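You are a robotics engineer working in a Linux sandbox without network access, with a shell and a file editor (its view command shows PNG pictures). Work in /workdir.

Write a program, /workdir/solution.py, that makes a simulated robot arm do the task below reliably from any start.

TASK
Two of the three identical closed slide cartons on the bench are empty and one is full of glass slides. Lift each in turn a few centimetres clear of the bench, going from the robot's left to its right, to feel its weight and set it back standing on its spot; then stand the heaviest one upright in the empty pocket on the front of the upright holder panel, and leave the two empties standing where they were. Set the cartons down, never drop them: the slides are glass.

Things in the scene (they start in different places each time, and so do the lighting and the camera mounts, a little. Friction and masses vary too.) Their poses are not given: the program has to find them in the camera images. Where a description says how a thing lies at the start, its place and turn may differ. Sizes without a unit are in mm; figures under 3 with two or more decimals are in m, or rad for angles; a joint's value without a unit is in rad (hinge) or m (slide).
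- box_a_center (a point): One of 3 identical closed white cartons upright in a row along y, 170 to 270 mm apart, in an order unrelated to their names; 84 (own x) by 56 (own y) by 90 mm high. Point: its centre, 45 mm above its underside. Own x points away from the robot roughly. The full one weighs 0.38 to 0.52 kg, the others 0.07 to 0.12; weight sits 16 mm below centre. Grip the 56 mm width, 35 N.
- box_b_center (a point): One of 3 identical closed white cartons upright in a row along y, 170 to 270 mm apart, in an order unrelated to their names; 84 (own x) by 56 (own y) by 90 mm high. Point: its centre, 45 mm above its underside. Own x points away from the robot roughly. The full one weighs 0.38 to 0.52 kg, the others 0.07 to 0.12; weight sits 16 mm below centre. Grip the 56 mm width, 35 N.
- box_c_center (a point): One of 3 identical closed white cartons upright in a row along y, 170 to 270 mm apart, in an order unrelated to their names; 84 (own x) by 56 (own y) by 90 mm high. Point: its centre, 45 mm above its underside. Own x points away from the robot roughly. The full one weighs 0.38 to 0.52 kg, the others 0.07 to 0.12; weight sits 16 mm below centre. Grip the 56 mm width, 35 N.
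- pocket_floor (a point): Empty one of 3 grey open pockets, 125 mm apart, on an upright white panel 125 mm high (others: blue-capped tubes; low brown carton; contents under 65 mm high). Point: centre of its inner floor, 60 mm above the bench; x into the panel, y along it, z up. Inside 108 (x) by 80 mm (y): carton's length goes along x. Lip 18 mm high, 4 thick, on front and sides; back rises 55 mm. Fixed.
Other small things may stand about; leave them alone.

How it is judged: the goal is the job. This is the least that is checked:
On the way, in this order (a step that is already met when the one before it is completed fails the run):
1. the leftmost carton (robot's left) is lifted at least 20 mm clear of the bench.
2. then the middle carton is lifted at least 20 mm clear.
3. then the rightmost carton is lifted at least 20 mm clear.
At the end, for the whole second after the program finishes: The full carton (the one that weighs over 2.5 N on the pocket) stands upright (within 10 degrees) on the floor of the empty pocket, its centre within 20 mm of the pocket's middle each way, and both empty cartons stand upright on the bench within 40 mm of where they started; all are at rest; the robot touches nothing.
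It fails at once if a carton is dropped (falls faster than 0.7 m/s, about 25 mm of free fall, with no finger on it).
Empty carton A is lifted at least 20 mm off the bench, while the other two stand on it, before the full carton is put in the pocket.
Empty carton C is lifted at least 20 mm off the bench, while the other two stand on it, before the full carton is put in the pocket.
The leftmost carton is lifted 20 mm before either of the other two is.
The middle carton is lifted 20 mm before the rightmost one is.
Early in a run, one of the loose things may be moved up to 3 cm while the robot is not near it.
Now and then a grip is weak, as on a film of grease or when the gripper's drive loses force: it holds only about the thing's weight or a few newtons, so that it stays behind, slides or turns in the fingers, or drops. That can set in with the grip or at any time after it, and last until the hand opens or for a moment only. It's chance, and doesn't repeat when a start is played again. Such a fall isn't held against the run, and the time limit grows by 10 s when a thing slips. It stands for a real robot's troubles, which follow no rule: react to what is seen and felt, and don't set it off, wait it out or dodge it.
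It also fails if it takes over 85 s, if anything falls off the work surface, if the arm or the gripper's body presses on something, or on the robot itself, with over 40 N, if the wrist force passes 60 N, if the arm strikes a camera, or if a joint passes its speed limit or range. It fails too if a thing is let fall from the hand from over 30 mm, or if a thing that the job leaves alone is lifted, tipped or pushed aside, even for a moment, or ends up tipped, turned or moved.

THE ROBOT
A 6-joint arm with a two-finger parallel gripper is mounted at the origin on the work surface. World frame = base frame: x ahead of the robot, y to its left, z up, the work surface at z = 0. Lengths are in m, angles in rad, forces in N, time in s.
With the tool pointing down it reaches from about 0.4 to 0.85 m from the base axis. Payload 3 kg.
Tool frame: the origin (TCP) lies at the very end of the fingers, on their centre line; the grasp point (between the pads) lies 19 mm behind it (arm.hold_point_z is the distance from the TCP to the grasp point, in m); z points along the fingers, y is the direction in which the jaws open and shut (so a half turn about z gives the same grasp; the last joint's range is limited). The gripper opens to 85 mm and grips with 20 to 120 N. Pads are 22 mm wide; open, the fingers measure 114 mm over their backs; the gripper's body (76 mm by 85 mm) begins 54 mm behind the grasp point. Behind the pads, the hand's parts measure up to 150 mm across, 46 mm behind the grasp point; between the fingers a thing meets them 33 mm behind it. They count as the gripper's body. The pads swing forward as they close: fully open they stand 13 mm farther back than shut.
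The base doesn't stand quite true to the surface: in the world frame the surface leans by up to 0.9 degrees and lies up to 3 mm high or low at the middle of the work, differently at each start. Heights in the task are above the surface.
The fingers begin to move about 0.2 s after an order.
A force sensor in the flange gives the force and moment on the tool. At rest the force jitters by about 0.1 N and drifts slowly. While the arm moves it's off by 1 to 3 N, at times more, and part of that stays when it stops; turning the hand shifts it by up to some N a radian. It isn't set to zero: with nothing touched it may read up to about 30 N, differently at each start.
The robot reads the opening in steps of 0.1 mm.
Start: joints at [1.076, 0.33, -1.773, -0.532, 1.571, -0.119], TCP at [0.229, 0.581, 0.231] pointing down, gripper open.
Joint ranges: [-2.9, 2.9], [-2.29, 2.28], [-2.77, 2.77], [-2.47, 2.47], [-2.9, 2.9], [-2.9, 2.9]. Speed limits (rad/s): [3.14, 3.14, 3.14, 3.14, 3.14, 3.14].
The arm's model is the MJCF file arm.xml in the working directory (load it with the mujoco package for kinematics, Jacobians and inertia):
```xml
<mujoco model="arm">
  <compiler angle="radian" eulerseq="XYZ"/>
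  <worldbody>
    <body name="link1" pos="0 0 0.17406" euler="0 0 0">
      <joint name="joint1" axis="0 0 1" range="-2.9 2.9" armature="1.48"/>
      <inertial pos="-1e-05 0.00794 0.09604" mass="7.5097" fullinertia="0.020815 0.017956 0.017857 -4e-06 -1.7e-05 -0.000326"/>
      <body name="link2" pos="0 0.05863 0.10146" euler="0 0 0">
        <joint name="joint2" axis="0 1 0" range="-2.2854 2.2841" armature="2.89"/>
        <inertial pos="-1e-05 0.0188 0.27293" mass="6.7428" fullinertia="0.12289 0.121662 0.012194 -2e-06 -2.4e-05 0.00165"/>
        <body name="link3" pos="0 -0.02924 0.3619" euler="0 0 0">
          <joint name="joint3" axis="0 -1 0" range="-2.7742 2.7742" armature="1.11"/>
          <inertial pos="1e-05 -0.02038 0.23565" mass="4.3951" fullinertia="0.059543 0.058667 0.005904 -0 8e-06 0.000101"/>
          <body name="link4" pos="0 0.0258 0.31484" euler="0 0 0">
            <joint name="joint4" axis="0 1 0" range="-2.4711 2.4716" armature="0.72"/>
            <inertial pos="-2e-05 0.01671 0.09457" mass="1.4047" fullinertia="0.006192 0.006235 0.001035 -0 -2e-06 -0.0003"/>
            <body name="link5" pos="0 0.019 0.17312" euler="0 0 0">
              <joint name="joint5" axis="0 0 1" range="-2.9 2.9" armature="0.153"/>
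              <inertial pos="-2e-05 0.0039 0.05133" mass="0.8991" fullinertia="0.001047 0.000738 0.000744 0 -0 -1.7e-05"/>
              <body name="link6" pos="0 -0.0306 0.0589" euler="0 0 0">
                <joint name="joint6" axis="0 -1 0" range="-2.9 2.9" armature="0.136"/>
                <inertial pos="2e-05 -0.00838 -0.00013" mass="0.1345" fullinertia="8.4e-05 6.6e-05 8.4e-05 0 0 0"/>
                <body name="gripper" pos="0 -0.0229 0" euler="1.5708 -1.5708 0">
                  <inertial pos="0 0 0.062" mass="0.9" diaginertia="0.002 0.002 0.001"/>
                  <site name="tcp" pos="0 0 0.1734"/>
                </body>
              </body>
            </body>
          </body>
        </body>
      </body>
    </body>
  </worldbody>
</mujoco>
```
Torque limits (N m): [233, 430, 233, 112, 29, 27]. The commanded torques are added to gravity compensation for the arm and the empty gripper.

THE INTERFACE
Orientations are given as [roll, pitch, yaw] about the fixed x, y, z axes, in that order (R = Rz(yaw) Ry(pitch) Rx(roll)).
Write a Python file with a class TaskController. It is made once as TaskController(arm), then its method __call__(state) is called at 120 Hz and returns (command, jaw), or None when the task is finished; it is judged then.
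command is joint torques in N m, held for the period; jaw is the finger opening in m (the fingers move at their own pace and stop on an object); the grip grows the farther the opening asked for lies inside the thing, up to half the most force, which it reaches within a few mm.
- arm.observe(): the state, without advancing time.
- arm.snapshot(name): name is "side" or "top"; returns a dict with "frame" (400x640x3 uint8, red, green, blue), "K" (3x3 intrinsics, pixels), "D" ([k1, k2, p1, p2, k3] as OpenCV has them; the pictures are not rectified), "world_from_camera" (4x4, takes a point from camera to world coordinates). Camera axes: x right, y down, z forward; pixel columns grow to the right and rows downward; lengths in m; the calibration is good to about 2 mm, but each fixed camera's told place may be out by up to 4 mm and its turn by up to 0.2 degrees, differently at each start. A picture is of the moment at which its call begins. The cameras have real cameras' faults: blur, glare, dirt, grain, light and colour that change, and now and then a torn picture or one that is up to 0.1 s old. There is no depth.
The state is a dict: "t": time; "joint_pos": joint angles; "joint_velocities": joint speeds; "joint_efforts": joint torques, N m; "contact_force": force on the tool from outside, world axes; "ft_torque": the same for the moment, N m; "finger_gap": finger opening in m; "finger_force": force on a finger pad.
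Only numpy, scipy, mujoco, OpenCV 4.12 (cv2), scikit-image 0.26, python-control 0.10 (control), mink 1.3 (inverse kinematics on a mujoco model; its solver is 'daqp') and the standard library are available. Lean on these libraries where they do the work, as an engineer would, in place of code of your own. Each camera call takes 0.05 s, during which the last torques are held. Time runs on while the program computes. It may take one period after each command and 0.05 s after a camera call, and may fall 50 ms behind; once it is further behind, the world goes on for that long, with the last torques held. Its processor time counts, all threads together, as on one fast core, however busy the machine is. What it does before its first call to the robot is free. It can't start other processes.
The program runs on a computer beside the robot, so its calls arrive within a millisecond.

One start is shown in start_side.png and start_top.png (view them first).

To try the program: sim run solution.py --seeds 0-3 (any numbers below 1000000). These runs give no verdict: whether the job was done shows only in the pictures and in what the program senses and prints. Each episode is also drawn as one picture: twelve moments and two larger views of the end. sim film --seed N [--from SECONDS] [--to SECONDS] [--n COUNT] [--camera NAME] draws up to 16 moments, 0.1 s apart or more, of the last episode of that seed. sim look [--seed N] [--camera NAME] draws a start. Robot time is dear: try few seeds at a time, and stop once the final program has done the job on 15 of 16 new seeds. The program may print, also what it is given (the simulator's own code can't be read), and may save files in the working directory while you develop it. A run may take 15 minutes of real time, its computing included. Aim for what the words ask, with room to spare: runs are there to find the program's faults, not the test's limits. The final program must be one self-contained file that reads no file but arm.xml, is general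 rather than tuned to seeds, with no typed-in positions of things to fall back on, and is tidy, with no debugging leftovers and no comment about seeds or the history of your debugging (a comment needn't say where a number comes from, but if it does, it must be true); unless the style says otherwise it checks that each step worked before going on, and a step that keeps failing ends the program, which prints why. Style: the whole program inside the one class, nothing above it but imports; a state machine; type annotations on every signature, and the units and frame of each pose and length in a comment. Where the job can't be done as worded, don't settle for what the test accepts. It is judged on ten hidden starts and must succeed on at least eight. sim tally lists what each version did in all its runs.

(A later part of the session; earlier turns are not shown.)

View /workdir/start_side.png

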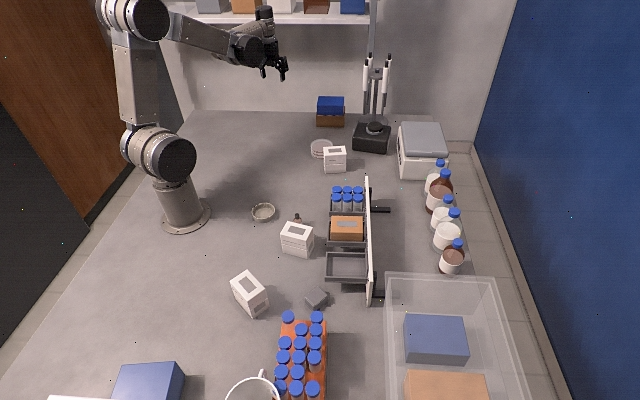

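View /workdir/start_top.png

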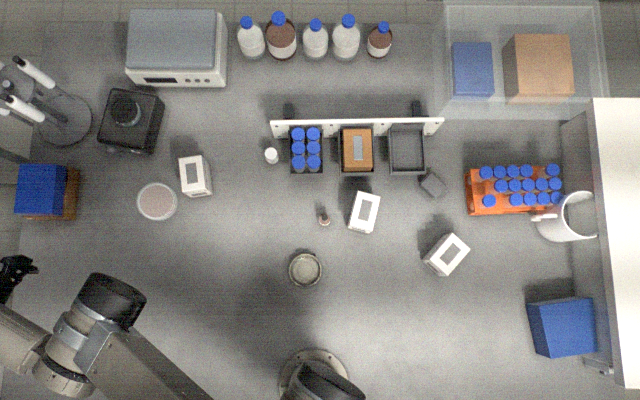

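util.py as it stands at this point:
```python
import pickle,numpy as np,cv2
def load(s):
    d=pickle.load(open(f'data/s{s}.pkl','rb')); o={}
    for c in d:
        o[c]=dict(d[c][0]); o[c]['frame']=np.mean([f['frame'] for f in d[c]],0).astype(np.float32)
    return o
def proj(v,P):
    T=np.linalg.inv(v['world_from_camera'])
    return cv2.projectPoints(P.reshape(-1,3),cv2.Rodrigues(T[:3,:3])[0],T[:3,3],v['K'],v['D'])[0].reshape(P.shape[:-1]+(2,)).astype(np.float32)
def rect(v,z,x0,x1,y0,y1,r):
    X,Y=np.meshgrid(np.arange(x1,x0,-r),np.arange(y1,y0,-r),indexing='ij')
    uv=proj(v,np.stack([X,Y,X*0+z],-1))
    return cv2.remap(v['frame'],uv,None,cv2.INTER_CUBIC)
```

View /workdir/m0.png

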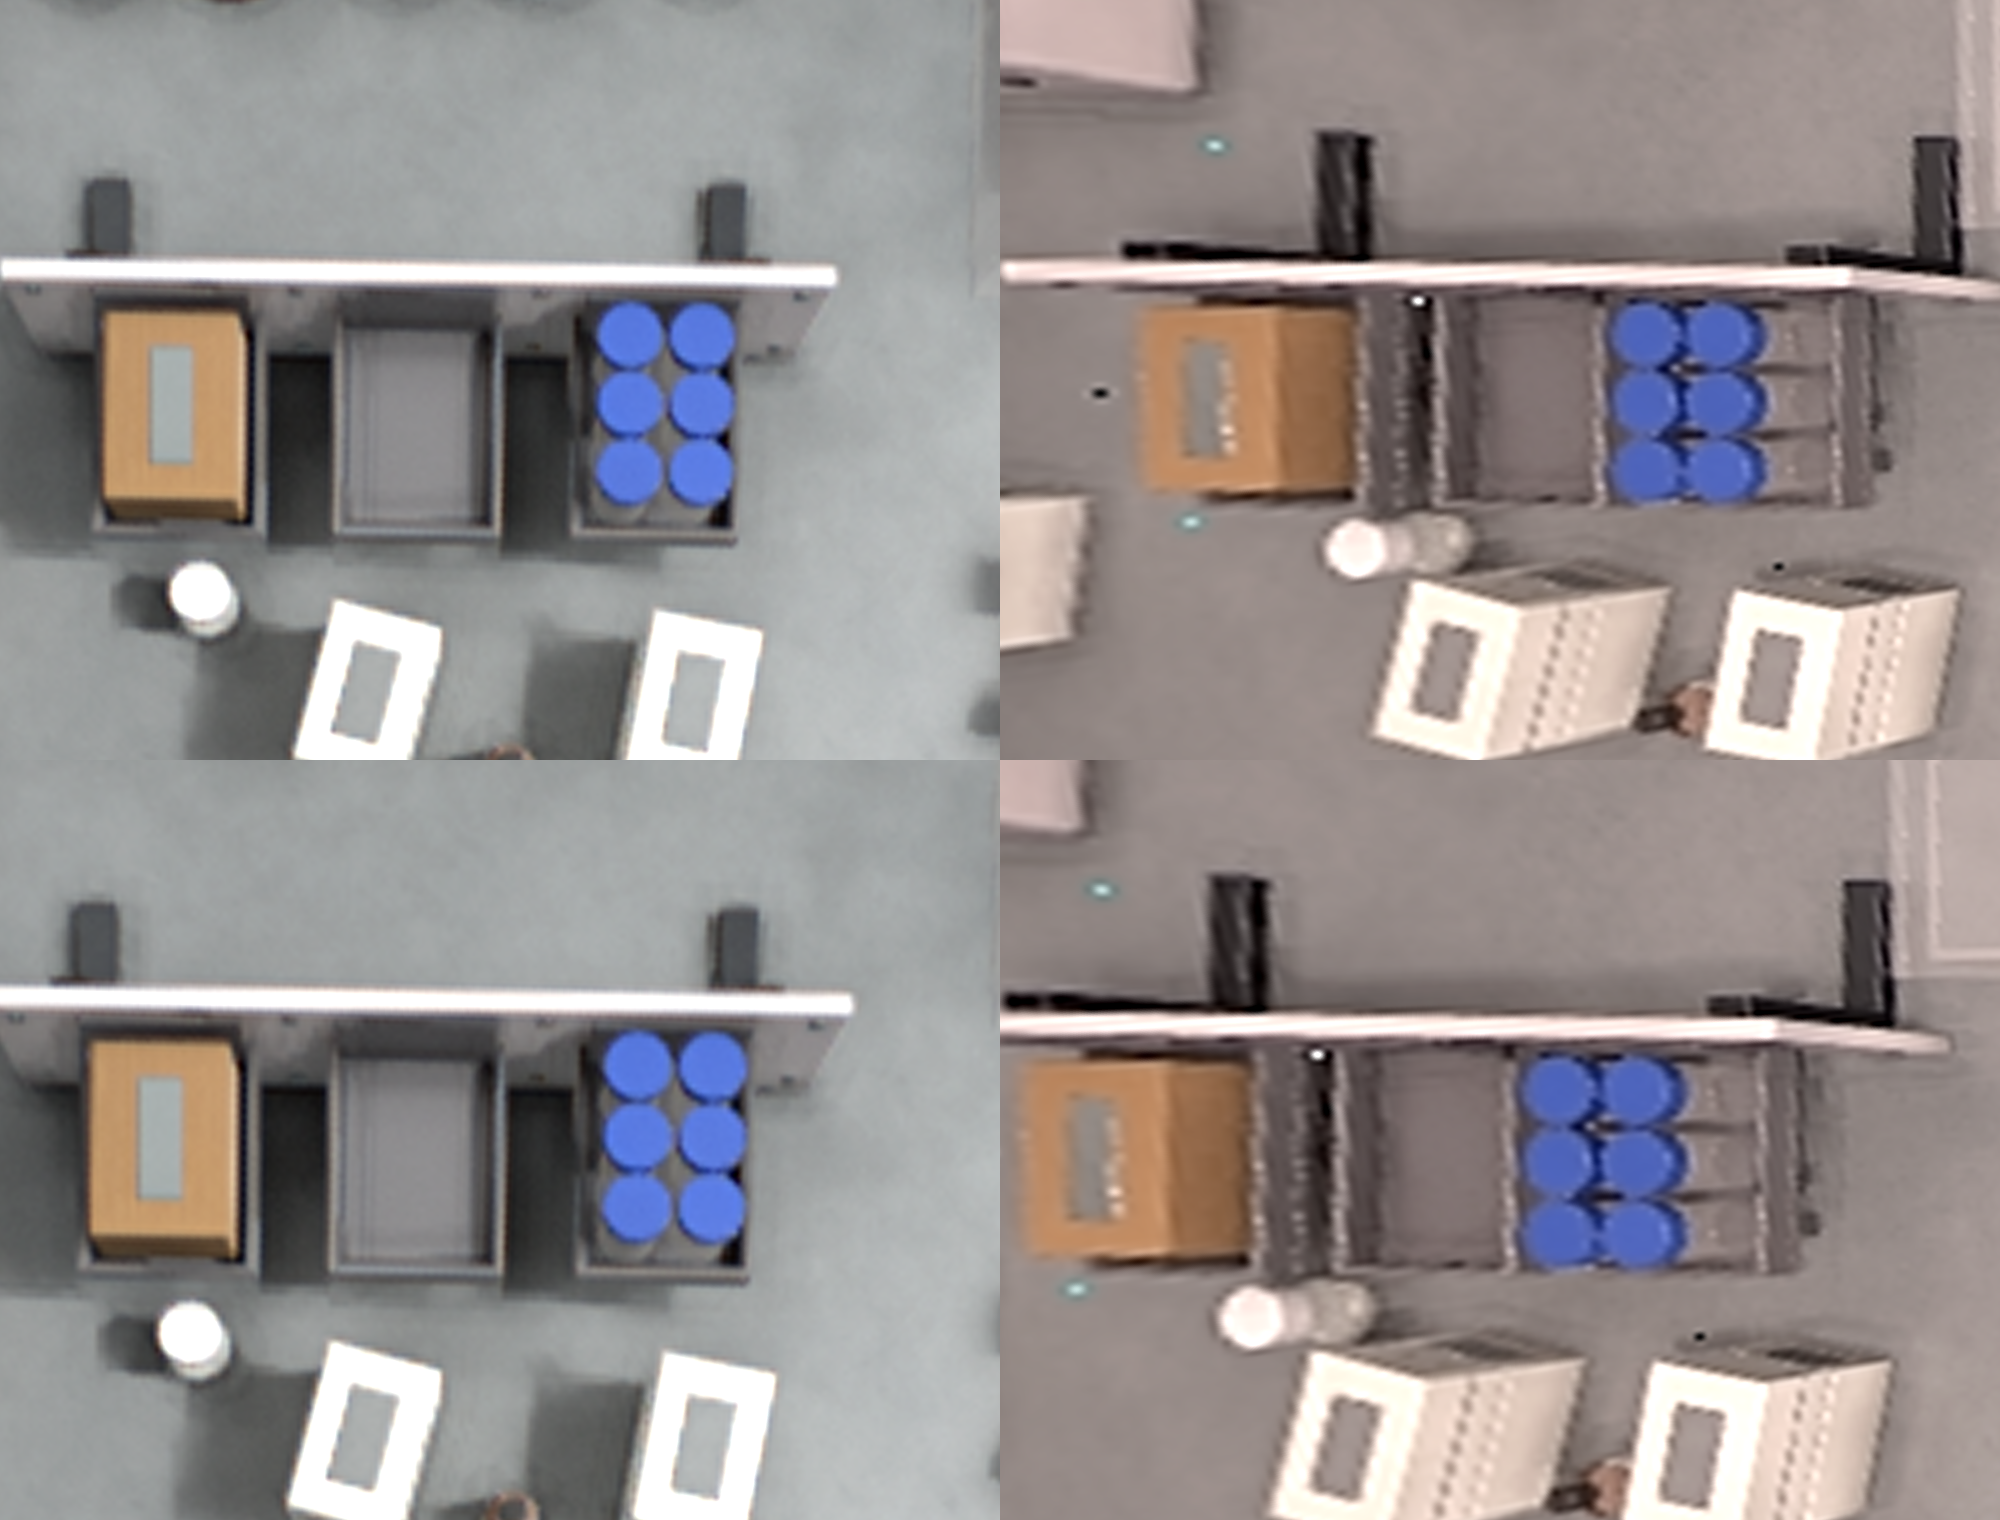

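```bash
cd /workdir; python - <<'E'
from util import *
rows=[]
d=load(22)
rows.append(np.hstack([rect(d[c],z,.15,.45,-.33,-.03,.001)[:300,:300] for z in (.17,.2,.23) for c in d]))
d=load(15)
rows.append(np.hstack([rect(d[c],z,.4,.7,-.6,-.3,.001)[:300,:300] for z in (.06,.09,.12) for c in d]))
d=load(16)
rows.append(np.hstack([rect(d[c],z,.45,.75,.25,.55,.001)[:300,:300] for z in (.06,.09,.12) for c in d]))
cv2.imwrite('m0.png',np.clip(np.vstack(rows)*1.2,0,255)[:,:,::-1].astype(np.uint8))
E
```

View /workdir/m0.png

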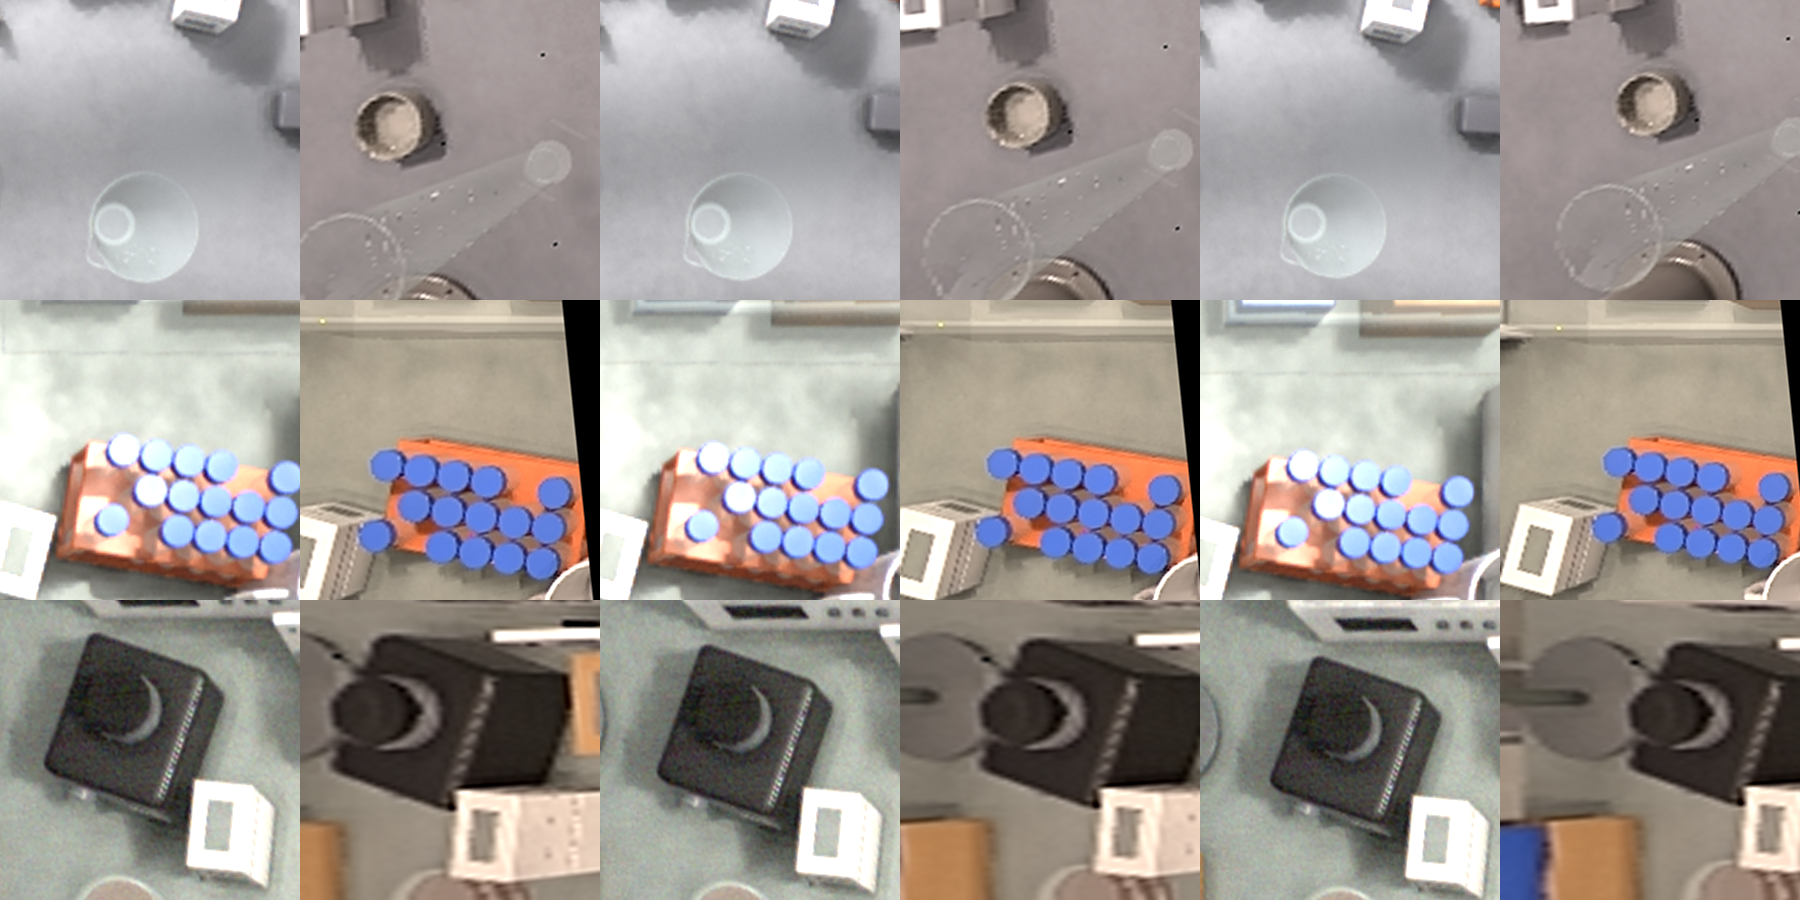

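```bash
cd /workdir; cat > p_head.py <<'E'
import itertools
from types import SimpleNamespace
from typing import Any, Callable, Generator, Optional, Sequence

import cv2
import mink
import mujoco
import numpy as np
from scipy.spatial.transform import Rotation
from skimage.feature import peak_local_max


class TaskController:
    CAMERAS = ("top", "side")
    CARTON = np.array([0.084, 0.056, 0.090])  # m, along the carton's own x, y, z
    LABEL = (0.046, 0.025)  # m, grey label on the lid, along the carton's own x, y
    PANEL_TOP = (0.010, 0.420)  # m, top edge of the panel, along the holder's x, y
    PANEL_CENTRE = (0.063, 0.0, 0.125)  # m, holder frame: middle of that edge
    POCKET_RIM = (0.116, 0.088)  # m, outside of a pocket, along the holder's x, y
    POCKET_PITCH = 0.125  # m, along the holder's y
    POCKET_FLOOR = 0.060  # m above the bench
    POCKET_LIP = 0.018  # m above the pocket's floor
    CONTENTS_TOP = 0.118  # m above the bench: tube caps and brown carton, roughly
    SEARCH_AREA = ((0.25, 0.90), (-0.60, 0.60))  # m, world x and y ranges
    MAP_STEP = 0.0025  # m per pixel in plan views of the search area
E
cat > p_vis.py <<'E'

    # ------------------------------------------------------------------ pictures

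    @staticmethod
    def _make_view(shots: list[dict]) -> SimpleNamespace:
        """Merge one camera's snapshots into an undistorted picture and its edge field."""
        frames = np.array([shot["frame"] for shot in shots])
        inner = frames.sum(0, dtype=np.uint16) - frames.max(0) - frames.min(0)
        shot = shots[0]
        rgb = cv2.undistort(inner.astype(np.float32) / (len(shots) - 2), shot["K"], shot["D"])
        grey = cv2.GaussianBlur(cv2.cvtColor(rgb, cv2.COLOR_RGB2GRAY), (0, 0), 0.7)
        pose = np.asarray(shot["world_from_camera"])
        return SimpleNamespace(
            rgb=rgb,
            grey=grey,
            edges=TaskController._edge_field(grey),
            eye=pose[:3, 3],  # m, world frame
            projection=shot["K"] @ np.linalg.inv(pose)[:3],  # world (m) to pixels
        )

    @staticmethod
    def _edge_field(grey: np.ndarray) -> np.ndarray:
        """Brightness gradient, scaled so that any clear edge has a length near 1."""
        gx = cv2.Sobel(grey, cv2.CV_32F, 1, 0, scale=0.125)
        gy = cv2.Sobel(grey, cv2.CV_32F, 0, 1, scale=0.125)
        scale = cv2.magnitude(gx, gy) + 0.03 * cv2.blur(grey, (21, 21)) + 0.5
        return cv2.merge([gx / scale, gy / scale])

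    @staticmethod
    def _project(view: SimpleNamespace, points: np.ndarray) -> np.ndarray:
        """Pixels of points (m, world frame)."""
        pixels = points @ view.projection[:, :3].T + view.projection[:, 3]
        return pixels[..., :2] / pixels[..., 2:]

    def _plan_view(self, view: SimpleNamespace, image: np.ndarray, z: float) -> np.ndarray:
        """Resample a picture on the plane at world height z (m); columns run along x."""
        (x0, x1), (y0, y1) = self.SEARCH_AREA
        step = self.MAP_STEP
        plane = np.array([[step, 0, x0], [0, step, y0], [0, 0, z], [0, 0, 1]])
        size = (round((x1 - x0) / step), round((y1 - y0) / step))
        return cv2.warpPerspective(image, view.projection @ plane, size,
                                   flags=cv2.INTER_LINEAR | cv2.WARP_INVERSE_MAP,
                                   borderMode=cv2.BORDER_REPLICATE)

    def _peaks(self, plan: np.ndarray, count: int) -> list[tuple[np.ndarray, tuple[int, int]]]:
        """Strongest peaks of a plan view, as world (x, y) in m and as (row, column)."""
        corner = np.array(self.SEARCH_AREA)[:, 0]
        cells = peak_local_max(plan, min_distance=16, num_peaks=count, threshold_rel=0.1)
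        return [(corner + self.MAP_STEP * cell[::-1], tuple(cell)) for cell in cells]

    # ------------------------------------------------------------------ outline fitting
    # An outline has a row per edge sample, in its thing's own frame: point (m), unit
    # tangent, and 1 if the left of the tangent, seen from above, is the brighter side
    # (0 if either side may be).

    @staticmethod
    def _edge(start: Sequence[float], end: Sequence[float], signed: bool) -> np.ndarray:
        """Outline of the straight edge between two points (m, own frame)."""
        span = np.subtract(end, start)
        length = np.linalg.norm(span)
        count = int(np.clip(length / 0.006, 4, 24))
        points = start + np.outer((np.arange(count) + 1) / (count + 1), span)
        return np.hstack([points, np.tile([*span / length, signed], (count, 1))])

    @staticmethod
    def _corners(centre: Sequence[float], size: Sequence[float]) -> np.ndarray:
        """Corners of a level rectangle (m, own frame), anticlockwise, the first repeated."""
        signs = np.array([[1, 1, 0], [-1, 1, 0], [-1, -1, 0], [1, -1, 0], [1, 1, 0]])
        return centre + signs * [size[0] / 2, size[1] / 2, 0]

    def _chain(self, corners: np.ndarray, signed: bool) -> np.ndarray:
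        """Outline through a run of corners (m, own frame)."""
        return np.vstack([self._edge(a, b, signed) for a, b in zip(corners, corners[1:])])

    def _lid_outline(self) -> np.ndarray:
        """The white lid and the darker label on it."""
        centre = (0, 0, self.CARTON[2])
        return np.vstack([self._chain(self._corners(centre, self.CARTON), True),
                          self._chain(self._corners(centre, self.LABEL)[::-1], True),
                          self._chain(self._corners(centre, self.LABEL)[::-1], True)])

    def _carton_outline(self, view: SimpleNamespace, pose: np.ndarray) -> np.ndarray:
        """The lid and the side faces that a carton at this pose turns to the camera."""
        eye = Rotation.from_euler("z", -pose[3]).apply(view.eye - pose[:3])
        base = self._corners((0, 0, 0), self.CARTON)
        facing = [(a + b) @ (eye - (a + b) / 2) > 0 for a, b in zip(base, base[1:])]
        parts = [self._lid_outline()]
        for i in range(4):
            if facing[i]:
                parts.append(self._edge(base[i], base[i + 1], False))
            if facing[i] != facing[i - 1]:
                parts.append(self._edge(base[i], base[i] + [0, 0, self.CARTON[2]], False)[::2])
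        return np.vstack(parts)

    def _holder_outline(self, empty: int) -> np.ndarray:
        """The panel's top edge, every front lip and the rim of the empty pocket (-1, 0, 1)."""
        top = self._corners(self.PANEL_CENTRE, self.PANEL_TOP)
        ends = [self._edge(top[0], top[1], True), self._edge(top[2], top[3], True)]
        parts = [self._chain(top, True), *ends, *ends]
        for slot in (-1, 0, 1):
            centre = (0, slot * self.POCKET_PITCH, self.POCKET_FLOOR + self.POCKET_LIP)
            rim = self._corners(centre, self.POCKET_RIM)
            parts.append(self._chain(rim[:4] if slot == empty else rim[1:3], False)[::2])
        return np.vstack(parts)

    def _match(self, view: SimpleNamespace, outline: np.ndarray, poses: np.ndarray) -> np.ndarray:
        """How well (up to 1) the outline lies on the picture's edges at each pose."""
        turns = Rotation.from_euler("z", poses[:, 3:]).as_matrix().transpose(0, 2, 1)
        points = outline[:, :3] @ turns + poses[:, None, :3]
        pixels = self._project(view, points)
        along = self._project(view, points + 1e-3 * outline[:, 3:6] @ turns) - pixels
        field = cv2.remap(view.edges, pixels.astype(np.float32), None, cv2.INTER_LINEAR)
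        across = field[..., 0] * along[..., 1] - field[..., 1] * along[..., 0]
        across /= np.hypot(along[..., 0], along[..., 1])
        return np.where(outline[:, 6] > 0, across, np.abs(across)).mean(1)

    def _fit(self, view: SimpleNamespace, outline: np.ndarray, pose: np.ndarray) -> Generator:
        """Refine a pose's x, y and yaw in one picture; returns the pose and its match."""
        radius = np.linalg.norm(outline[:, :2], axis=1).max()  # m, own frame
        moves = np.array(list(itertools.product((0, -1, 1), (0, -1, 1), (0,), (0, -1, 1))))
        for step in (0.004, 0.002, 0.001, 0.0005):  # m, world frame
            for _ in range(4):
                poses = pose + moves * [step, step, 0, step / radius]
                scores = self._match(view, outline, poses)
                pose = poses[scores.argmax()]
                if scores.argmax() == 0:
                    break
        yield
        return pose, scores.max()

    def _triangulate(self, views: dict, fits: dict, height: float) -> np.ndarray:
        """Join the cameras' fits of a feature that stands `height` m above a thing's base.

        Each fit fixes a line of sight; the bench's nominal level is a further, loose, measure.
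        """
        normal = np.diag([0.0, 0.0, 0.4])
        total = normal @ [0, 0, height]
        weights = [score ** 2 for _, score in fits.values()]
        for (name, (pose, _)), weight in zip(fits.items(), weights):
            point = pose[:3] + [0, 0, height]
            ray = (point - views[name].eye) / np.linalg.norm(point - views[name].eye)
            sideways = (np.eye(3) - np.outer(ray, ray)) * weight / max(weights)
            normal += sideways
            total += sideways @ point
        yaw = np.average([pose[3] for pose, _ in fits.values()], weights=weights)
        return np.append(np.linalg.solve(normal, total) - [0, 0, height], yaw)

    # ------------------------------------------------------------------ finding things

    def _lid_candidates(self, view: SimpleNamespace) -> Generator:
        """Rough poses of whatever looks most like a carton's lid in one picture."""
        field = self._edge_field(self._plan_view(view, view.grey, self.CARTON[2]))
        outline = self._lid_outline()
        yaws = np.radians(np.arange(-84, 90, 12))
        half = round(0.055 / self.MAP_STEP)
        best = np.zeros(field.shape[:2], np.float32)
        best_yaw = np.zeros_like(best)
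        for yaw in yaws:
            turn = Rotation.from_euler("z", yaw)
            cells = np.rint(turn.apply(outline[:, :3]) / self.MAP_STEP).astype(int) + half
            brighter = np.cross([0, 0, 1], turn.apply(outline[:, 3:6]))[:, :2]
            kernel = np.zeros((2 * half + 1, 2 * half + 1, 2), np.float32)
            np.add.at(kernel, (cells[:, 1], cells[:, 0]), brighter)
            response = sum(cv2.filter2D(field[..., k], -1, kernel[..., k]) for k in (0, 1))
            best_yaw[response > best] = yaw
            best = np.maximum(best, response)
            yield
        return [np.array([*xy, 0.0, best_yaw[cell]]) for xy, cell in self._peaks(best, 6)]

    def _find_cartons(self, views: dict) -> Generator:
        """Upright cartons on the bench, best match first: pose, per-camera fits, score."""
        found = []
        for finder in views.values():
            for guess in (yield from self._lid_candidates(finder)):
                fits = {}
                for name, view in views.items():
                    fits[name] = yield from self._fit_carton(view, guess, 0.012)
                score = sum(fit[1] for fit in fits.values())
                fits = {name: fit for name, fit in fits.items() if fit[1] > self.MIN_MATCH}
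                if fits:
                    pose = self._triangulate(views, fits, self.CARTON[2])
                    found.append(SimpleNamespace(pose=pose, fits=fits, score=score))
        cartons = []
        for carton in sorted(found, key=lambda c: -c.score):
            if all(np.linalg.norm((carton.pose - c.pose)[:2]) > self.CARTON[0] for c in cartons):
                cartons.append(carton)
        return cartons

    def _fit_carton(self, view: SimpleNamespace, guess: np.ndarray, reach: float) -> Generator:
        """Best fit of a carton within `reach` m (world x and y) of a guessed pose."""
        outline = self._carton_outline(view, guess)
        shifts = np.arange(-reach, reach + 1e-6, 0.003)
        poses = guess + np.array(list(itertools.product(shifts, shifts, (0,), (0,))))
        start = poses[self._match(view, outline[::2], poses).argmax()]
        yield
        return (yield from self._fit(view, outline, start))

    def _colour_spots(self, views: dict) -> Generator:
        """World (x, y) in m of pocket-sized blue patches, and of brown ones."""
        blue = brown = 0.0
        for name, view in views.items():
            red, green, sky = cv2.split(self._plan_view(view, view.rgb, self.CONTENTS_TOP))
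            warmth = (red - sky) / (red + green + sky + 30)
            warmth -= np.median(warmth[::4, ::4])
            weight = 1.0 if name == "top" else 0.5
            blue += weight * np.clip(-warmth, 0, 0.15)
            brown += weight * np.clip(warmth, 0, 0.15)
            yield
        sigma = 0.022 / self.MAP_STEP
        spots = []
        for plan in (blue, brown):
            spots.append([xy for xy, _ in self._peaks(cv2.GaussianBlur(plan, (0, 0), sigma), 5)])
            yield
        return spots

    def _find_pocket(self, views: dict) -> Generator:
        """The empty pocket (pose of the bench point under its centre, fits, score), or None.

        The tubes and the brown carton suggest layouts; the holder's outline picks among them.
        """
        best = None
        blues, browns = yield from self._colour_spots(views)
        layouts = itertools.permutations((-1, 0, 1))
        for blue, brown, (tubes, box, empty) in itertools.product(blues, browns, layouts):
            pitch = (blue - brown) / (tubes - box)  # m, world x and y
            yaw = np.arctan2(-pitch[0], pitch[1])
            if abs(np.linalg.norm(pitch) - self.POCKET_PITCH) > 0.02 or abs(yaw) > 0.8:
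                continue
            guess = np.array([*(blue + brown - (tubes + box) * pitch) / 2, 0.0, yaw])
            outline = self._holder_outline(empty)
            shifts = np.linspace(-0.015, 0.015, 11)  # m, world frame
            grid = np.array(list(itertools.product(shifts, shifts, (0,), (0,))))
            fits = {}
            for name, view in views.items():
                starts = []
                for turn in np.linspace(-0.09, 0.09, 9):
                    poses = guess + grid + [0, 0, 0, turn]
                    scores = self._match(view, outline, poses)
                    starts.append((poses[scores.argmax()], scores.max()))
                    yield
                fits[name] = yield from self._fit(view, outline, max(starts, key=lambda s: s[1])[0])
            score = sum(fit[1] for fit in fits.values())
            fits = {name: fit for name, fit in fits.items() if fit[1] > self.MIN_MATCH}
            if fits and (best is None or score > best.score):
                pose = self._triangulate(views, fits, self.CONTENTS_TOP)
                pose[:3] += Rotation.from_euler("z", pose[3]).apply([0, empty * self.POCKET_PITCH, 0])
                best = SimpleNamespace(pose=pose, fits=fits, score=score, empty=empty, guess=guess)
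        return best
    MIN_MATCH = 0.35
E
cat > tv.py <<'E'
import pickle,sys,time
exec(open('p_head.py').read()+open('p_vis.py').read())
cv2.setNumThreads(1)
np.set_printoptions(precision=3,suppress=True,linewidth=200)
def run(g):
    n=0;mx=0;T=time.process_time()
    while 1:
        t=time.process_time()
        try: next(g)
        except StopIteration as e: run.s=(n,round(mx*1e3),round((time.process_time()-T)*1e3)); return e.value
        n+=1;mx=max(mx,time.process_time()-t)
c=TaskController.__new__(TaskController); ims=[];R={}
for s in range(24):
    d=pickle.load(open(f'data/s{s}.pkl','rb')); V={k:c._make_view(d[k]) for k in d}
    C=run(c._find_cartons(V)); a=run.s; p=run(c._find_pocket(V)); R[s]=([k.pose for k in C[:3]],p.pose)
    print(s,a,run.s,[round(float(k.score),2) for k in C])
    for k in C[:3]+[p]:
        print('   ',k.pose,{n:round(float(f[1]),2) for n,f in k.fits.items()},(k.fits['top'][0]-k.fits['side'][0])*[1e3,1e3,0,57] if len(k.fits)==2 else '')
    v=V['top'];im=cv2.resize(v.rgb,None,fx=1.5,fy=1.5).clip(0,255).astype(np.uint8)
    for k,o in [(k,c._lid_outline()) for k in C[:3]]+[(p,c._chain(c._corners((0,0,.078),c.POCKET_RIM),0))]:
        for u in c._project(v,Rotation.from_euler('z',k.pose[3]).apply(o[:,:3])+k.pose[:3]): cv2.circle(im,tuple(np.rint((u+.5)*1.5-.5).astype(int)),0,(255,0,0),-1)
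    ims.append(im[110:420,220:730,::-1])
cv2.imwrite('m0.png',np.vstack([np.hstack(ims[i:i+4]) for i in range(0,24,4)]));pickle.dump(R,open('poses.pkl','wb'))
E
OMP_NUM_THREADS=1 python tv.py
```

View /workdir/m0.png

```text
0 (78, 25, 684) (84, 7, 178) [1.5, 1.42, 1.41, 0.83, 0.74]
    [ 0.489 -0.027  0.002  0.18 ] {'top': 0.75, 'side': 0.75} [ 6.    -2.     0.    -1.129]
    [ 0.516 -0.195  0.001  0.099] {'top': 0.71, 'side': 0.71} [ 4.5  0.   0.  -0. ]
    [ 0.437  0.137  0.003 -0.74 ] {'top': 0.67, 'side': 0.74} [ 6.    -4.     0.     1.129]
    [ 0.635  0.011 -0.     0.052] {'top': 0.73, 'side': 0.83} [6.5   3.    0.    0.129]
1 (78, 29, 859) (104, 7, 225) [1.57, 1.5, 1.37, 0.95, 0.87]
    [ 0.558 -0.354 -0.005 -0.439] {'top': 0.8, 'side': 0.77} [-4.5 10.   0.   0. ]
    [ 0.419 -0.098 -0.003  0.358] {'top': 0.81, 'side': 0.69} [-3.     7.5    0.    -1.129]
    [ 0.438  0.36  -0.004  0.563] {'top': 0.76, 'side': 0.61} [-5.5   10.5    0.    -0.565]
    [ 0.578  0.037 -0.002 -0.075] {'top': 0.75, 'side': 0.39} [ 7.    10.5    0.     4.661]
2 (78, 29, 907) (104, 7, 249) [1.57, 1.55, 1.51, 0.87, 0.77, 0.73]
    [ 0.5    0.229  0.002 -0.16 ] {'top': 0.78, 'side': 0.79} [ 2.    -3.5    0.    -2.258]
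    [0.489 0.012 0.    0.109] {'top': 0.79, 'side': 0.76} [1.5   0.5   0.    1.129]
    [ 0.363 -0.288 -0.001 -0.345] {'top': 0.77, 'side': 0.73} [-1.     2.     0.    -0.565]
    [ 0.631 -0.145  0.     0.191] {'side': 0.4} 
3 (78, 30, 872) (84, 6, 183) [1.57, 1.54, 1.48, 0.82, 0.81, 0.77, 0.68]
    [ 0.431 -0.034 -0.001  0.005] {'top': 0.79, 'side': 0.78} [-2.     2.5    0.     0.565]
    [ 0.479 -0.316 -0.    -0.313] {'top': 0.77, 'side': 0.77} [-1.     0.5    0.     1.694]
    [ 0.354  0.228 -0.003  0.109] {'top': 0.72, 'side': 0.76} [-4.     6.     0.     2.258]
    [ 0.56  -0.088 -0.    -0.038] {'top': 0.76, 'side': 0.82} [-1.   0.5  0.   0. ]
4 (78, 28, 847) (44, 6, 102) [1.59, 1.53, 1.49, 0.88, 0.8, 0.74]
    [ 0.437 -0.006  0.001  0.189] {'top': 0.8, 'side': 0.78} [-0.5   -3.     0.    -1.129]
    [ 0.565  0.319  0.002 -0.417] {'top': 0.8, 'side': 0.73} [ 2.    -4.5    0.     2.258]
    [ 0.407 -0.216  0.002 -0.409] {'top': 0.77, 'side': 0.71} [-0.5 -5.   0.   0. ]
    [ 0.627 -0.066  0.    -0.037] {'side': 0.37} 
5 (78, 28, 858) (84, 6, 192) [1.32, 1.24, 1.13, 0.84, 0.82, 0.73, 0.71, 0.59]
    [ 0.467 -0.162 -0.001 -0.131] {'top': 0.69, 'side': 0.63} [-1.     3.     0.    -1.129]
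    [ 0.479 -0.006  0.    -0.029] {'top': 0.67, 'side': 0.57} [ 0.    -0.5    0.    -2.823]
    [0.448 0.279 0.002 0.054] {'top': 0.6, 'side': 0.53} [ 1.5   -6.     0.    -0.565]
    [ 0.616  0.024 -0.002 -0.021] {'top': 0.72, 'side': 0.79} [-2.     3.     0.    -0.518]
6 (78, 23, 662) (124, 5, 168) [1.56, 1.53, 1.48, 0.85, 0.78, 0.75, 0.75]
    [0.429 0.053 0.002 0.305] {'top': 0.82, 'side': 0.74} [-2.5   -7.     0.    -3.388]
    [ 0.472 -0.151  0.002  0.209] {'top': 0.77, 'side': 0.76} [-2.    -6.     0.    -1.129]
    [ 0.562  0.329  0.    -0.2  ] {'top': 0.76, 'side': 0.71} [-3. -2.  0. -0.]
    [ 0.651  0.046  0.001 -0.049] {'top': 0.75, 'side': 0.8} [-3.    -3.     0.     0.129]
7 (78, 20, 611) (84, 4, 115) [1.56, 1.51, 1.42, 0.83, 0.79, 0.64, 0.61]
    [0.428 0.028 0.001 0.08 ] {'top': 0.8, 'side': 0.77} [ 2.    -2.     0.     1.129]
    [ 0.508 -0.307  0.    -0.299] {'top': 0.75, 'side': 0.76} [ 0. -1.  0. -0.]
    [ 0.493  0.222  0.002 -0.165] {'top': 0.72, 'side': 0.7} [ 1.5   -5.5    0.    -1.694]
    [ 0.575 -0.029  0.003  0.08 ] {'top': 0.75, 'side': 0.75} [ 3.    -5.     0.     0.259]
8 (78, 20, 619) (64, 4, 91) [1.55, 1.52, 1.5, 0.83, 0.74, 0.68, 0.65, 0.59]
    [ 0.437  0.139 -0.001  0.132] {'top': 0.82, 'side': 0.73} [1.    3.5   0.    2.258]
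    [ 0.454 -0.282 -0.001 -0.184] {'top': 0.78, 'side': 0.73} [1.    2.    0.    0.565]
    [ 0.435 -0.088 -0.    -0.334] {'top': 0.78, 'side': 0.71} [2.    2.    0.    0.565]
    [ 0.588 -0.016 -0.002 -0.042] {'top': 0.8, 'side': 0.73} [1.    4.5   0.    0.129]
9 (78, 20, 619) (144, 4, 198) [1.03, 1.0, 0.99, 0.77, 0.71, 0.71, 0.69, 0.59]
    [ 0.4    0.257 -0.    -0.369] {'side': 0.72} 
    [ 0.39  -0.326 -0.    -0.35 ] {'side': 0.71} 
    [ 0.488  0.045 -0.     0.399] {'side': 0.74} 
    [ 0.659 -0.076 -0.     0.034] {'top': 0.5} 
10 (78, 23, 675) (44, 6, 99) [1.5, 1.48, 1.42, 0.85, 0.77, 0.63]
    [ 0.453 -0.06   0.004 -0.156] {'top': 0.81, 'side': 0.7} [ 3.5   -9.5    0.    -0.565]
    [ 0.525 -0.234  0.003 -0.185] {'top': 0.75, 'side': 0.73} [-0.5   -7.     0.    -1.694]
    [ 0.553  0.297  0.005 -0.062] {'top': 0.67, 'side': 0.74} [  3.5   -12.      0.     -2.823]
    [ 0.6    0.032  0.004 -0.059] {'top': 0.72, 'side': 0.78} [ 2.    -8.     0.    -0.518]
11 (78, 27, 725) (64, 5, 109) [1.03, 0.87, 0.87, 0.79, 0.74, 0.68]
    [ 0.356  0.27  -0.    -0.119] {'side': 0.71} 
    [ 0.682 -0.074 -0.002  1.519] {'top': 0.36, 'side': 0.5} [4.5   5.5   0.    0.565]
    [ 0.396 -0.216 -0.    -0.579] {'side': 0.71} 
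    [0.625 0.069 0.    0.025] {'top': 0.42} 
12 (78, 25, 673) (64, 5, 98) [1.53, 1.49, 1.46, 0.82, 0.68, 0.68, 0.61, 0.6]
    [ 0.472 -0.093  0.002 -0.433] {'top': 0.76, 'side': 0.77} [ 5.    -2.     0.    -1.694]
    [ 0.407 -0.25   0.002 -0.611] {'top': 0.71, 'side': 0.78} [ 4.    -2.5    0.    -2.823]
    [ 0.536  0.189  0.002 -0.459] {'top': 0.74, 'side': 0.72} [ 8.5 -1.5  0.   0. ]
    [0.642 0.19  0.    0.001] {'side': 0.46} 
Traceback (most recent call last):
  File "/workdir/tv.py", line 15, in <module>
    C=run(c._find_cartons(V)); a=run.s; p=run(c._find_pocket(V)); R[s]=([k.pose for k in C[:3]],p.pose)
                                                                                                ^^^^^^
AttributeError: 'NoneType' object has no attribute 'pose'
```

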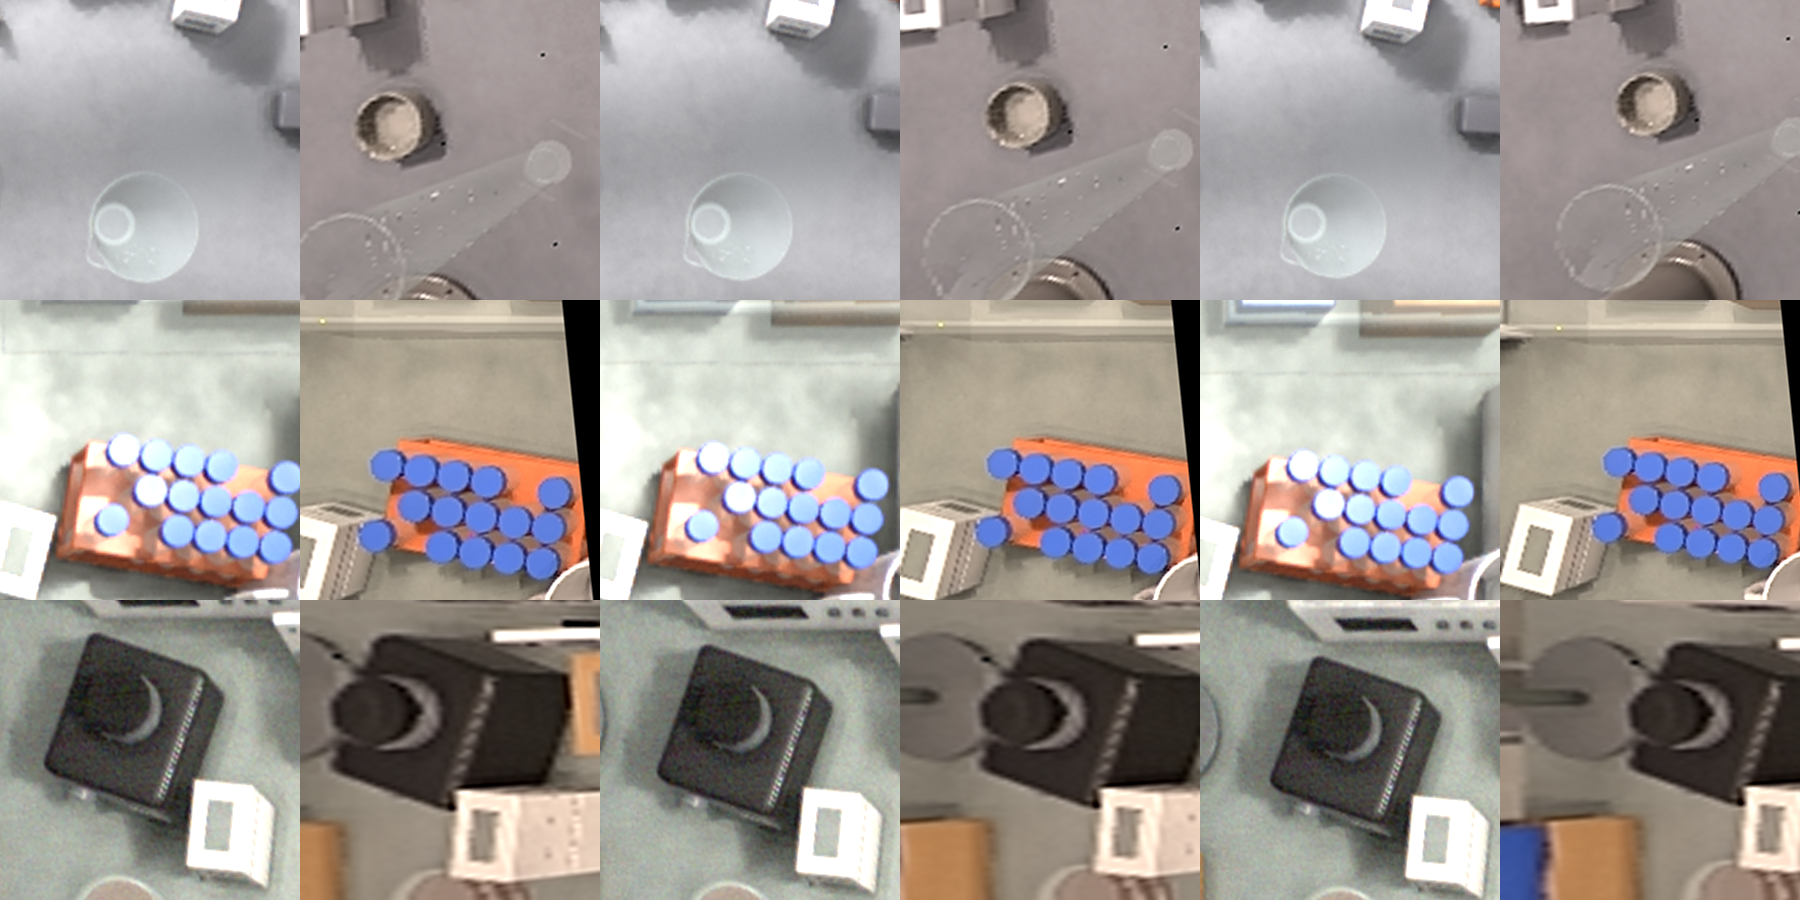

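```bash
cd /workdir; python - <<'E'
s=open('p_vis.py').read()
s=s.replace("score = sum(fit[1] for fit in fits.values())\n                fits","score = sum(max(fit[1], 0) ** 4 for fit in fits.values())\n                fits")
s=s.replace("""            response = sum(cv2.filter2D(field[..., k], -1, kernel[..., k]) for k in (0, 1))
""","""            response = np.pad(cv2.matchTemplate(field, kernel, cv2.TM_CCORR), half)
""")
s=s[:s.index("    def _colour_spots")]+'''    def _holder_candidates(self, view: SimpleNamespace) -> Generator:
        """Rough holder poses, each with its empty slot, from blue and brown patches."""
        red, green, blue = cv2.split(self._plan_view(view, view.rgb, self.CONTENTS_TOP))
        warmth = (red - blue) / (red + green + blue + 30)
        warmth -= np.median(warmth[::4, ::4])
        spots = []  # m, world x and y: blue patches, then brown ones
        for sign in (-1, 1):
            yield
            plan = cv2.GaussianBlur(np.clip(sign * warmth, 0, 0.15), (0, 0), 0.025 / self.MAP_STEP)
            spots.append([xy for xy, _ in self._peaks(plan, 5)])
        candidates = []
        layouts = itertools.permutations((-1, 0, 1))
        for tubes, box, (tubes_slot, box_slot, empty) in itertools.product(*spots, layouts):
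            along = (tubes - box) / (tubes_slot - box_slot)  # m per slot, world x and y
            pitch = np.linalg.norm(along)
            yaw = np.arctan2(-along[0], along[1])
            if abs(pitch - self.POCKET_PITCH) * abs(tubes_slot - box_slot) < 0.035 and abs(yaw) < 0.8:
                centre = (tubes + box + empty * self.POCKET_PITCH * along / pitch) / 2
                candidates.append((np.array([*centre, 0.0, yaw]), empty))
        return candidates

    def _fit_holder(self, view: SimpleNamespace, guess: np.ndarray, empty: int) -> Generator:
        """Best fit of the holder near a guessed pose."""
        outline = self._holder_outline(empty)
        shifts = np.linspace(-0.02, 0.02, 11)  # m, world x and y
        grid = np.array(list(itertools.product(shifts, shifts, (0,), (0,))))
        starts = []
        for turn in np.linspace(-0.15, 0.15, 13):
            poses = guess + grid + [0, 0, 0, turn]
            scores = self._match(view, outline[::2], poses)
            starts.append((poses[scores.argmax()], scores.max()))
            yield
        return (yield from self._fit(view, outline, max(starts, key=lambda s: s[1])[0]))

    def _find_pocket(self, views: dict) -> Generator:
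        """Sighting of the empty pocket, posed at the bench point under its centre, or None."""
        best = None
        for finder in views.values():
            for guess, empty in (yield from self._holder_candidates(finder)):
                fits = {}
                for name, view in views.items():
                    pose, score = yield from self._fit_holder(view, guess, empty)
                    if score > self.MIN_MATCH:
                        guess = pose
                    slot = Rotation.from_euler("z", pose[3]).apply([0, empty * self.POCKET_PITCH, 0])
                    fits[name] = (pose + [*slot, 0], score)
                seen = self._sighting(views, fits, self.CONTENTS_TOP)
                if seen and (best is None or seen.score > best.score):
                    best = seen
        return best

    def _sighting(self, views: dict, fits: dict, height: float) -> Optional[SimpleNamespace]:
        """A thing's pose, good fits and overall score; None if no camera's fit is good."""
        good = {name: fit for name, fit in fits.items() if fit[1] > self.MIN_MATCH}
        if not good:
            return None
        return SimpleNamespace(pose=self._triangulate(views, good, height), fits=good,
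                               score=sum(score ** 4 for _, score in good.values()))

    def _find_glass(self, views: dict, near: np.ndarray) -> Generator:
        """Rim centre (m, world frame) of a tall glass within reach of `near`, with its match."""
        angles = np.linspace(0, 2 * np.pi, 24, endpoint=False)
        cos, sin, zero = np.cos(angles), np.sin(angles), np.zeros_like(angles)
        rim = np.column_stack([self.GLASS_RADIUS * cos, self.GLASS_RADIUS * sin, zero,
                               -sin, cos, zero, zero])
        shifts = np.arange(-0.13, 0.131, 0.003)  # m, world x and y
        best = (0.0, None)
        for z in np.arange(0.22, 0.281, 0.015):
            x, y = np.meshgrid(near[0] + shifts, near[1] + shifts)
            poses = np.column_stack([x.ravel(), y.ravel(), np.full(x.size, z), np.zeros(x.size)])
            sc = [cv2.dilate(self._match(v, rim, poses).reshape(x.shape), np.ones((5, 5))) for v in views.values()]
            t = sc[0] + sc[1]
            if t.max() > best[0]:
                best = (t.max(), poses[t.argmax(), :3], sc[0].flat[t.argmax()], sc[1].flat[t.argmax()])
            yield
        return best
    MIN_MATCH = 0.5
    GLASS_RADIUS = 0.05
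'''
a=s.index("                score = sum(max(fit[1], 0)"); b=s.index("        cartons = []")
s=s[:a]+"                found.append(self._sighting(views, fits, self.CARTON[2]))\n"+s[b:]
s=s.replace("sorted(found, key","sorted(filter(None, found), key")
open('p_vis.py','w').write(s)
t=open('tv.py').read()
t=t.replace("for k in C[:3]+[p]:","print('    glass',s in (3,5,6,7,9,10,13,14,17,18,22),np.hstack(run(c._find_glass(V,np.array([.27,-.18])))))\n    for k in [p]:")
open('tv.py','w').write(t)
E
OMP_NUM_THREADS=1 python tv.py
```

View /workdir/m0.png

```text
0 (78, 16, 499) (144, 5, 114) [0.64, 0.51, 0.49]
    glass False [ 0.702  0.143 -0.205  0.235  0.136  0.566]
    [ 0.635  0.01  -0.     0.052] {'top': 0.73, 'side': 0.83} [6.5   3.5   0.    0.129]
1 (78, 16, 502) (284, 5, 206) [0.77, 0.65, 0.48, 0.07, 0.07]
    glass False [ 0.817  0.38  -0.256  0.235  0.461  0.356]
    [ 0.574 -0.089 -0.006 -0.061] {'top': 0.75, 'side': 0.76} [-6.5 11.   0.   0. ]
2 (78, 18, 503) (172, 5, 133) [0.76, 0.72, 0.65, 0.1]
    glass False [ 0.765  0.338 -0.235  0.265  0.417  0.348]
    [ 0.633 -0.15   0.001  0.07 ] {'top': 0.81, 'side': 0.82} [ 1.566 -0.96   0.     0.259]
3 (78, 17, 505) (200, 5, 151) [0.76, 0.7, 0.6]
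    glass True [ 0.895  0.386 -0.061  0.25   0.455  0.44 ]
    [ 0.56  -0.088 -0.001 -0.038] {'top': 0.76, 'side': 0.82} [-1.     1.     0.     0.129]
4 (78, 17, 511) (144, 5, 123) [0.79, 0.7, 0.62, 0.07]
    glass False [ 0.811  0.365 -0.202  0.235  0.358  0.453]
    [ 0.661 -0.072  0.001  0.073] {'top': 0.78, 'side': 0.83} [-0.066 -2.041  0.    -0.259]
5 (78, 21, 529) (172, 5, 135) [0.38, 0.31, 0.21, 0.07]
    glass True [ 0.866  0.221 -0.166  0.25   0.473  0.392]
    [ 0.616  0.024 -0.002 -0.021] {'top': 0.72, 'side': 0.79} [-1.5    3.5    0.    -0.518]
6 (78, 18, 521) (200, 5, 156) [0.75, 0.69, 0.6, 0.07]
    glass True [ 0.838  0.224 -0.169  0.25   0.46   0.378]
    [ 0.651  0.046  0.001 -0.05 ] {'top': 0.75, 'side': 0.8} [-3.    -3.     0.     0.129]
7 (78, 18, 528) (116, 5, 99) [0.75, 0.65, 0.51]
    glass True [ 0.8    0.215 -0.172  0.25   0.427  0.373]
    [ 0.575 -0.029  0.001  0.08 ] {'top': 0.75, 'side': 0.75} [3.    0.    0.    0.388]
8 (78, 18, 561) (172, 5, 136) [0.73, 0.66, 0.63]
    glass False [ 0.67   0.392 -0.193  0.235  0.322  0.349]
    [ 0.587 -0.016 -0.002 -0.038] {'top': 0.8, 'side': 0.73} [ 3.5    5.5    0.    -0.647]
9 (78, 19, 542) (284, 6, 226) [0.31, 0.26, 0.25]
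    glass True [ 0.858  0.23  -0.163  0.25   0.44   0.418]
    [ 0.653 -0.078 -0.     0.034] {'side': 0.8} 
10 (78, 23, 723) (116, 8, 164) [0.66, 0.6, 0.51]
    glass True [ 0.894  0.227 -0.169  0.265  0.519  0.375]
    [ 0.6    0.032  0.003 -0.059] {'top': 0.73, 'side': 0.79} [ 1.5   -6.5    0.    -0.388]
Traceback (most recent call last):
  File "/workdir/tv.py", line 15, in <module>
    C=run(c._find_cartons(V)); a=run.s; p=run(c._find_pocket(V)); R[s]=([k.pose for k in C[:3]],p.pose)
                                                                                                ^^^^^^
AttributeError: 'NoneType' object has no attribute 'pose'
```

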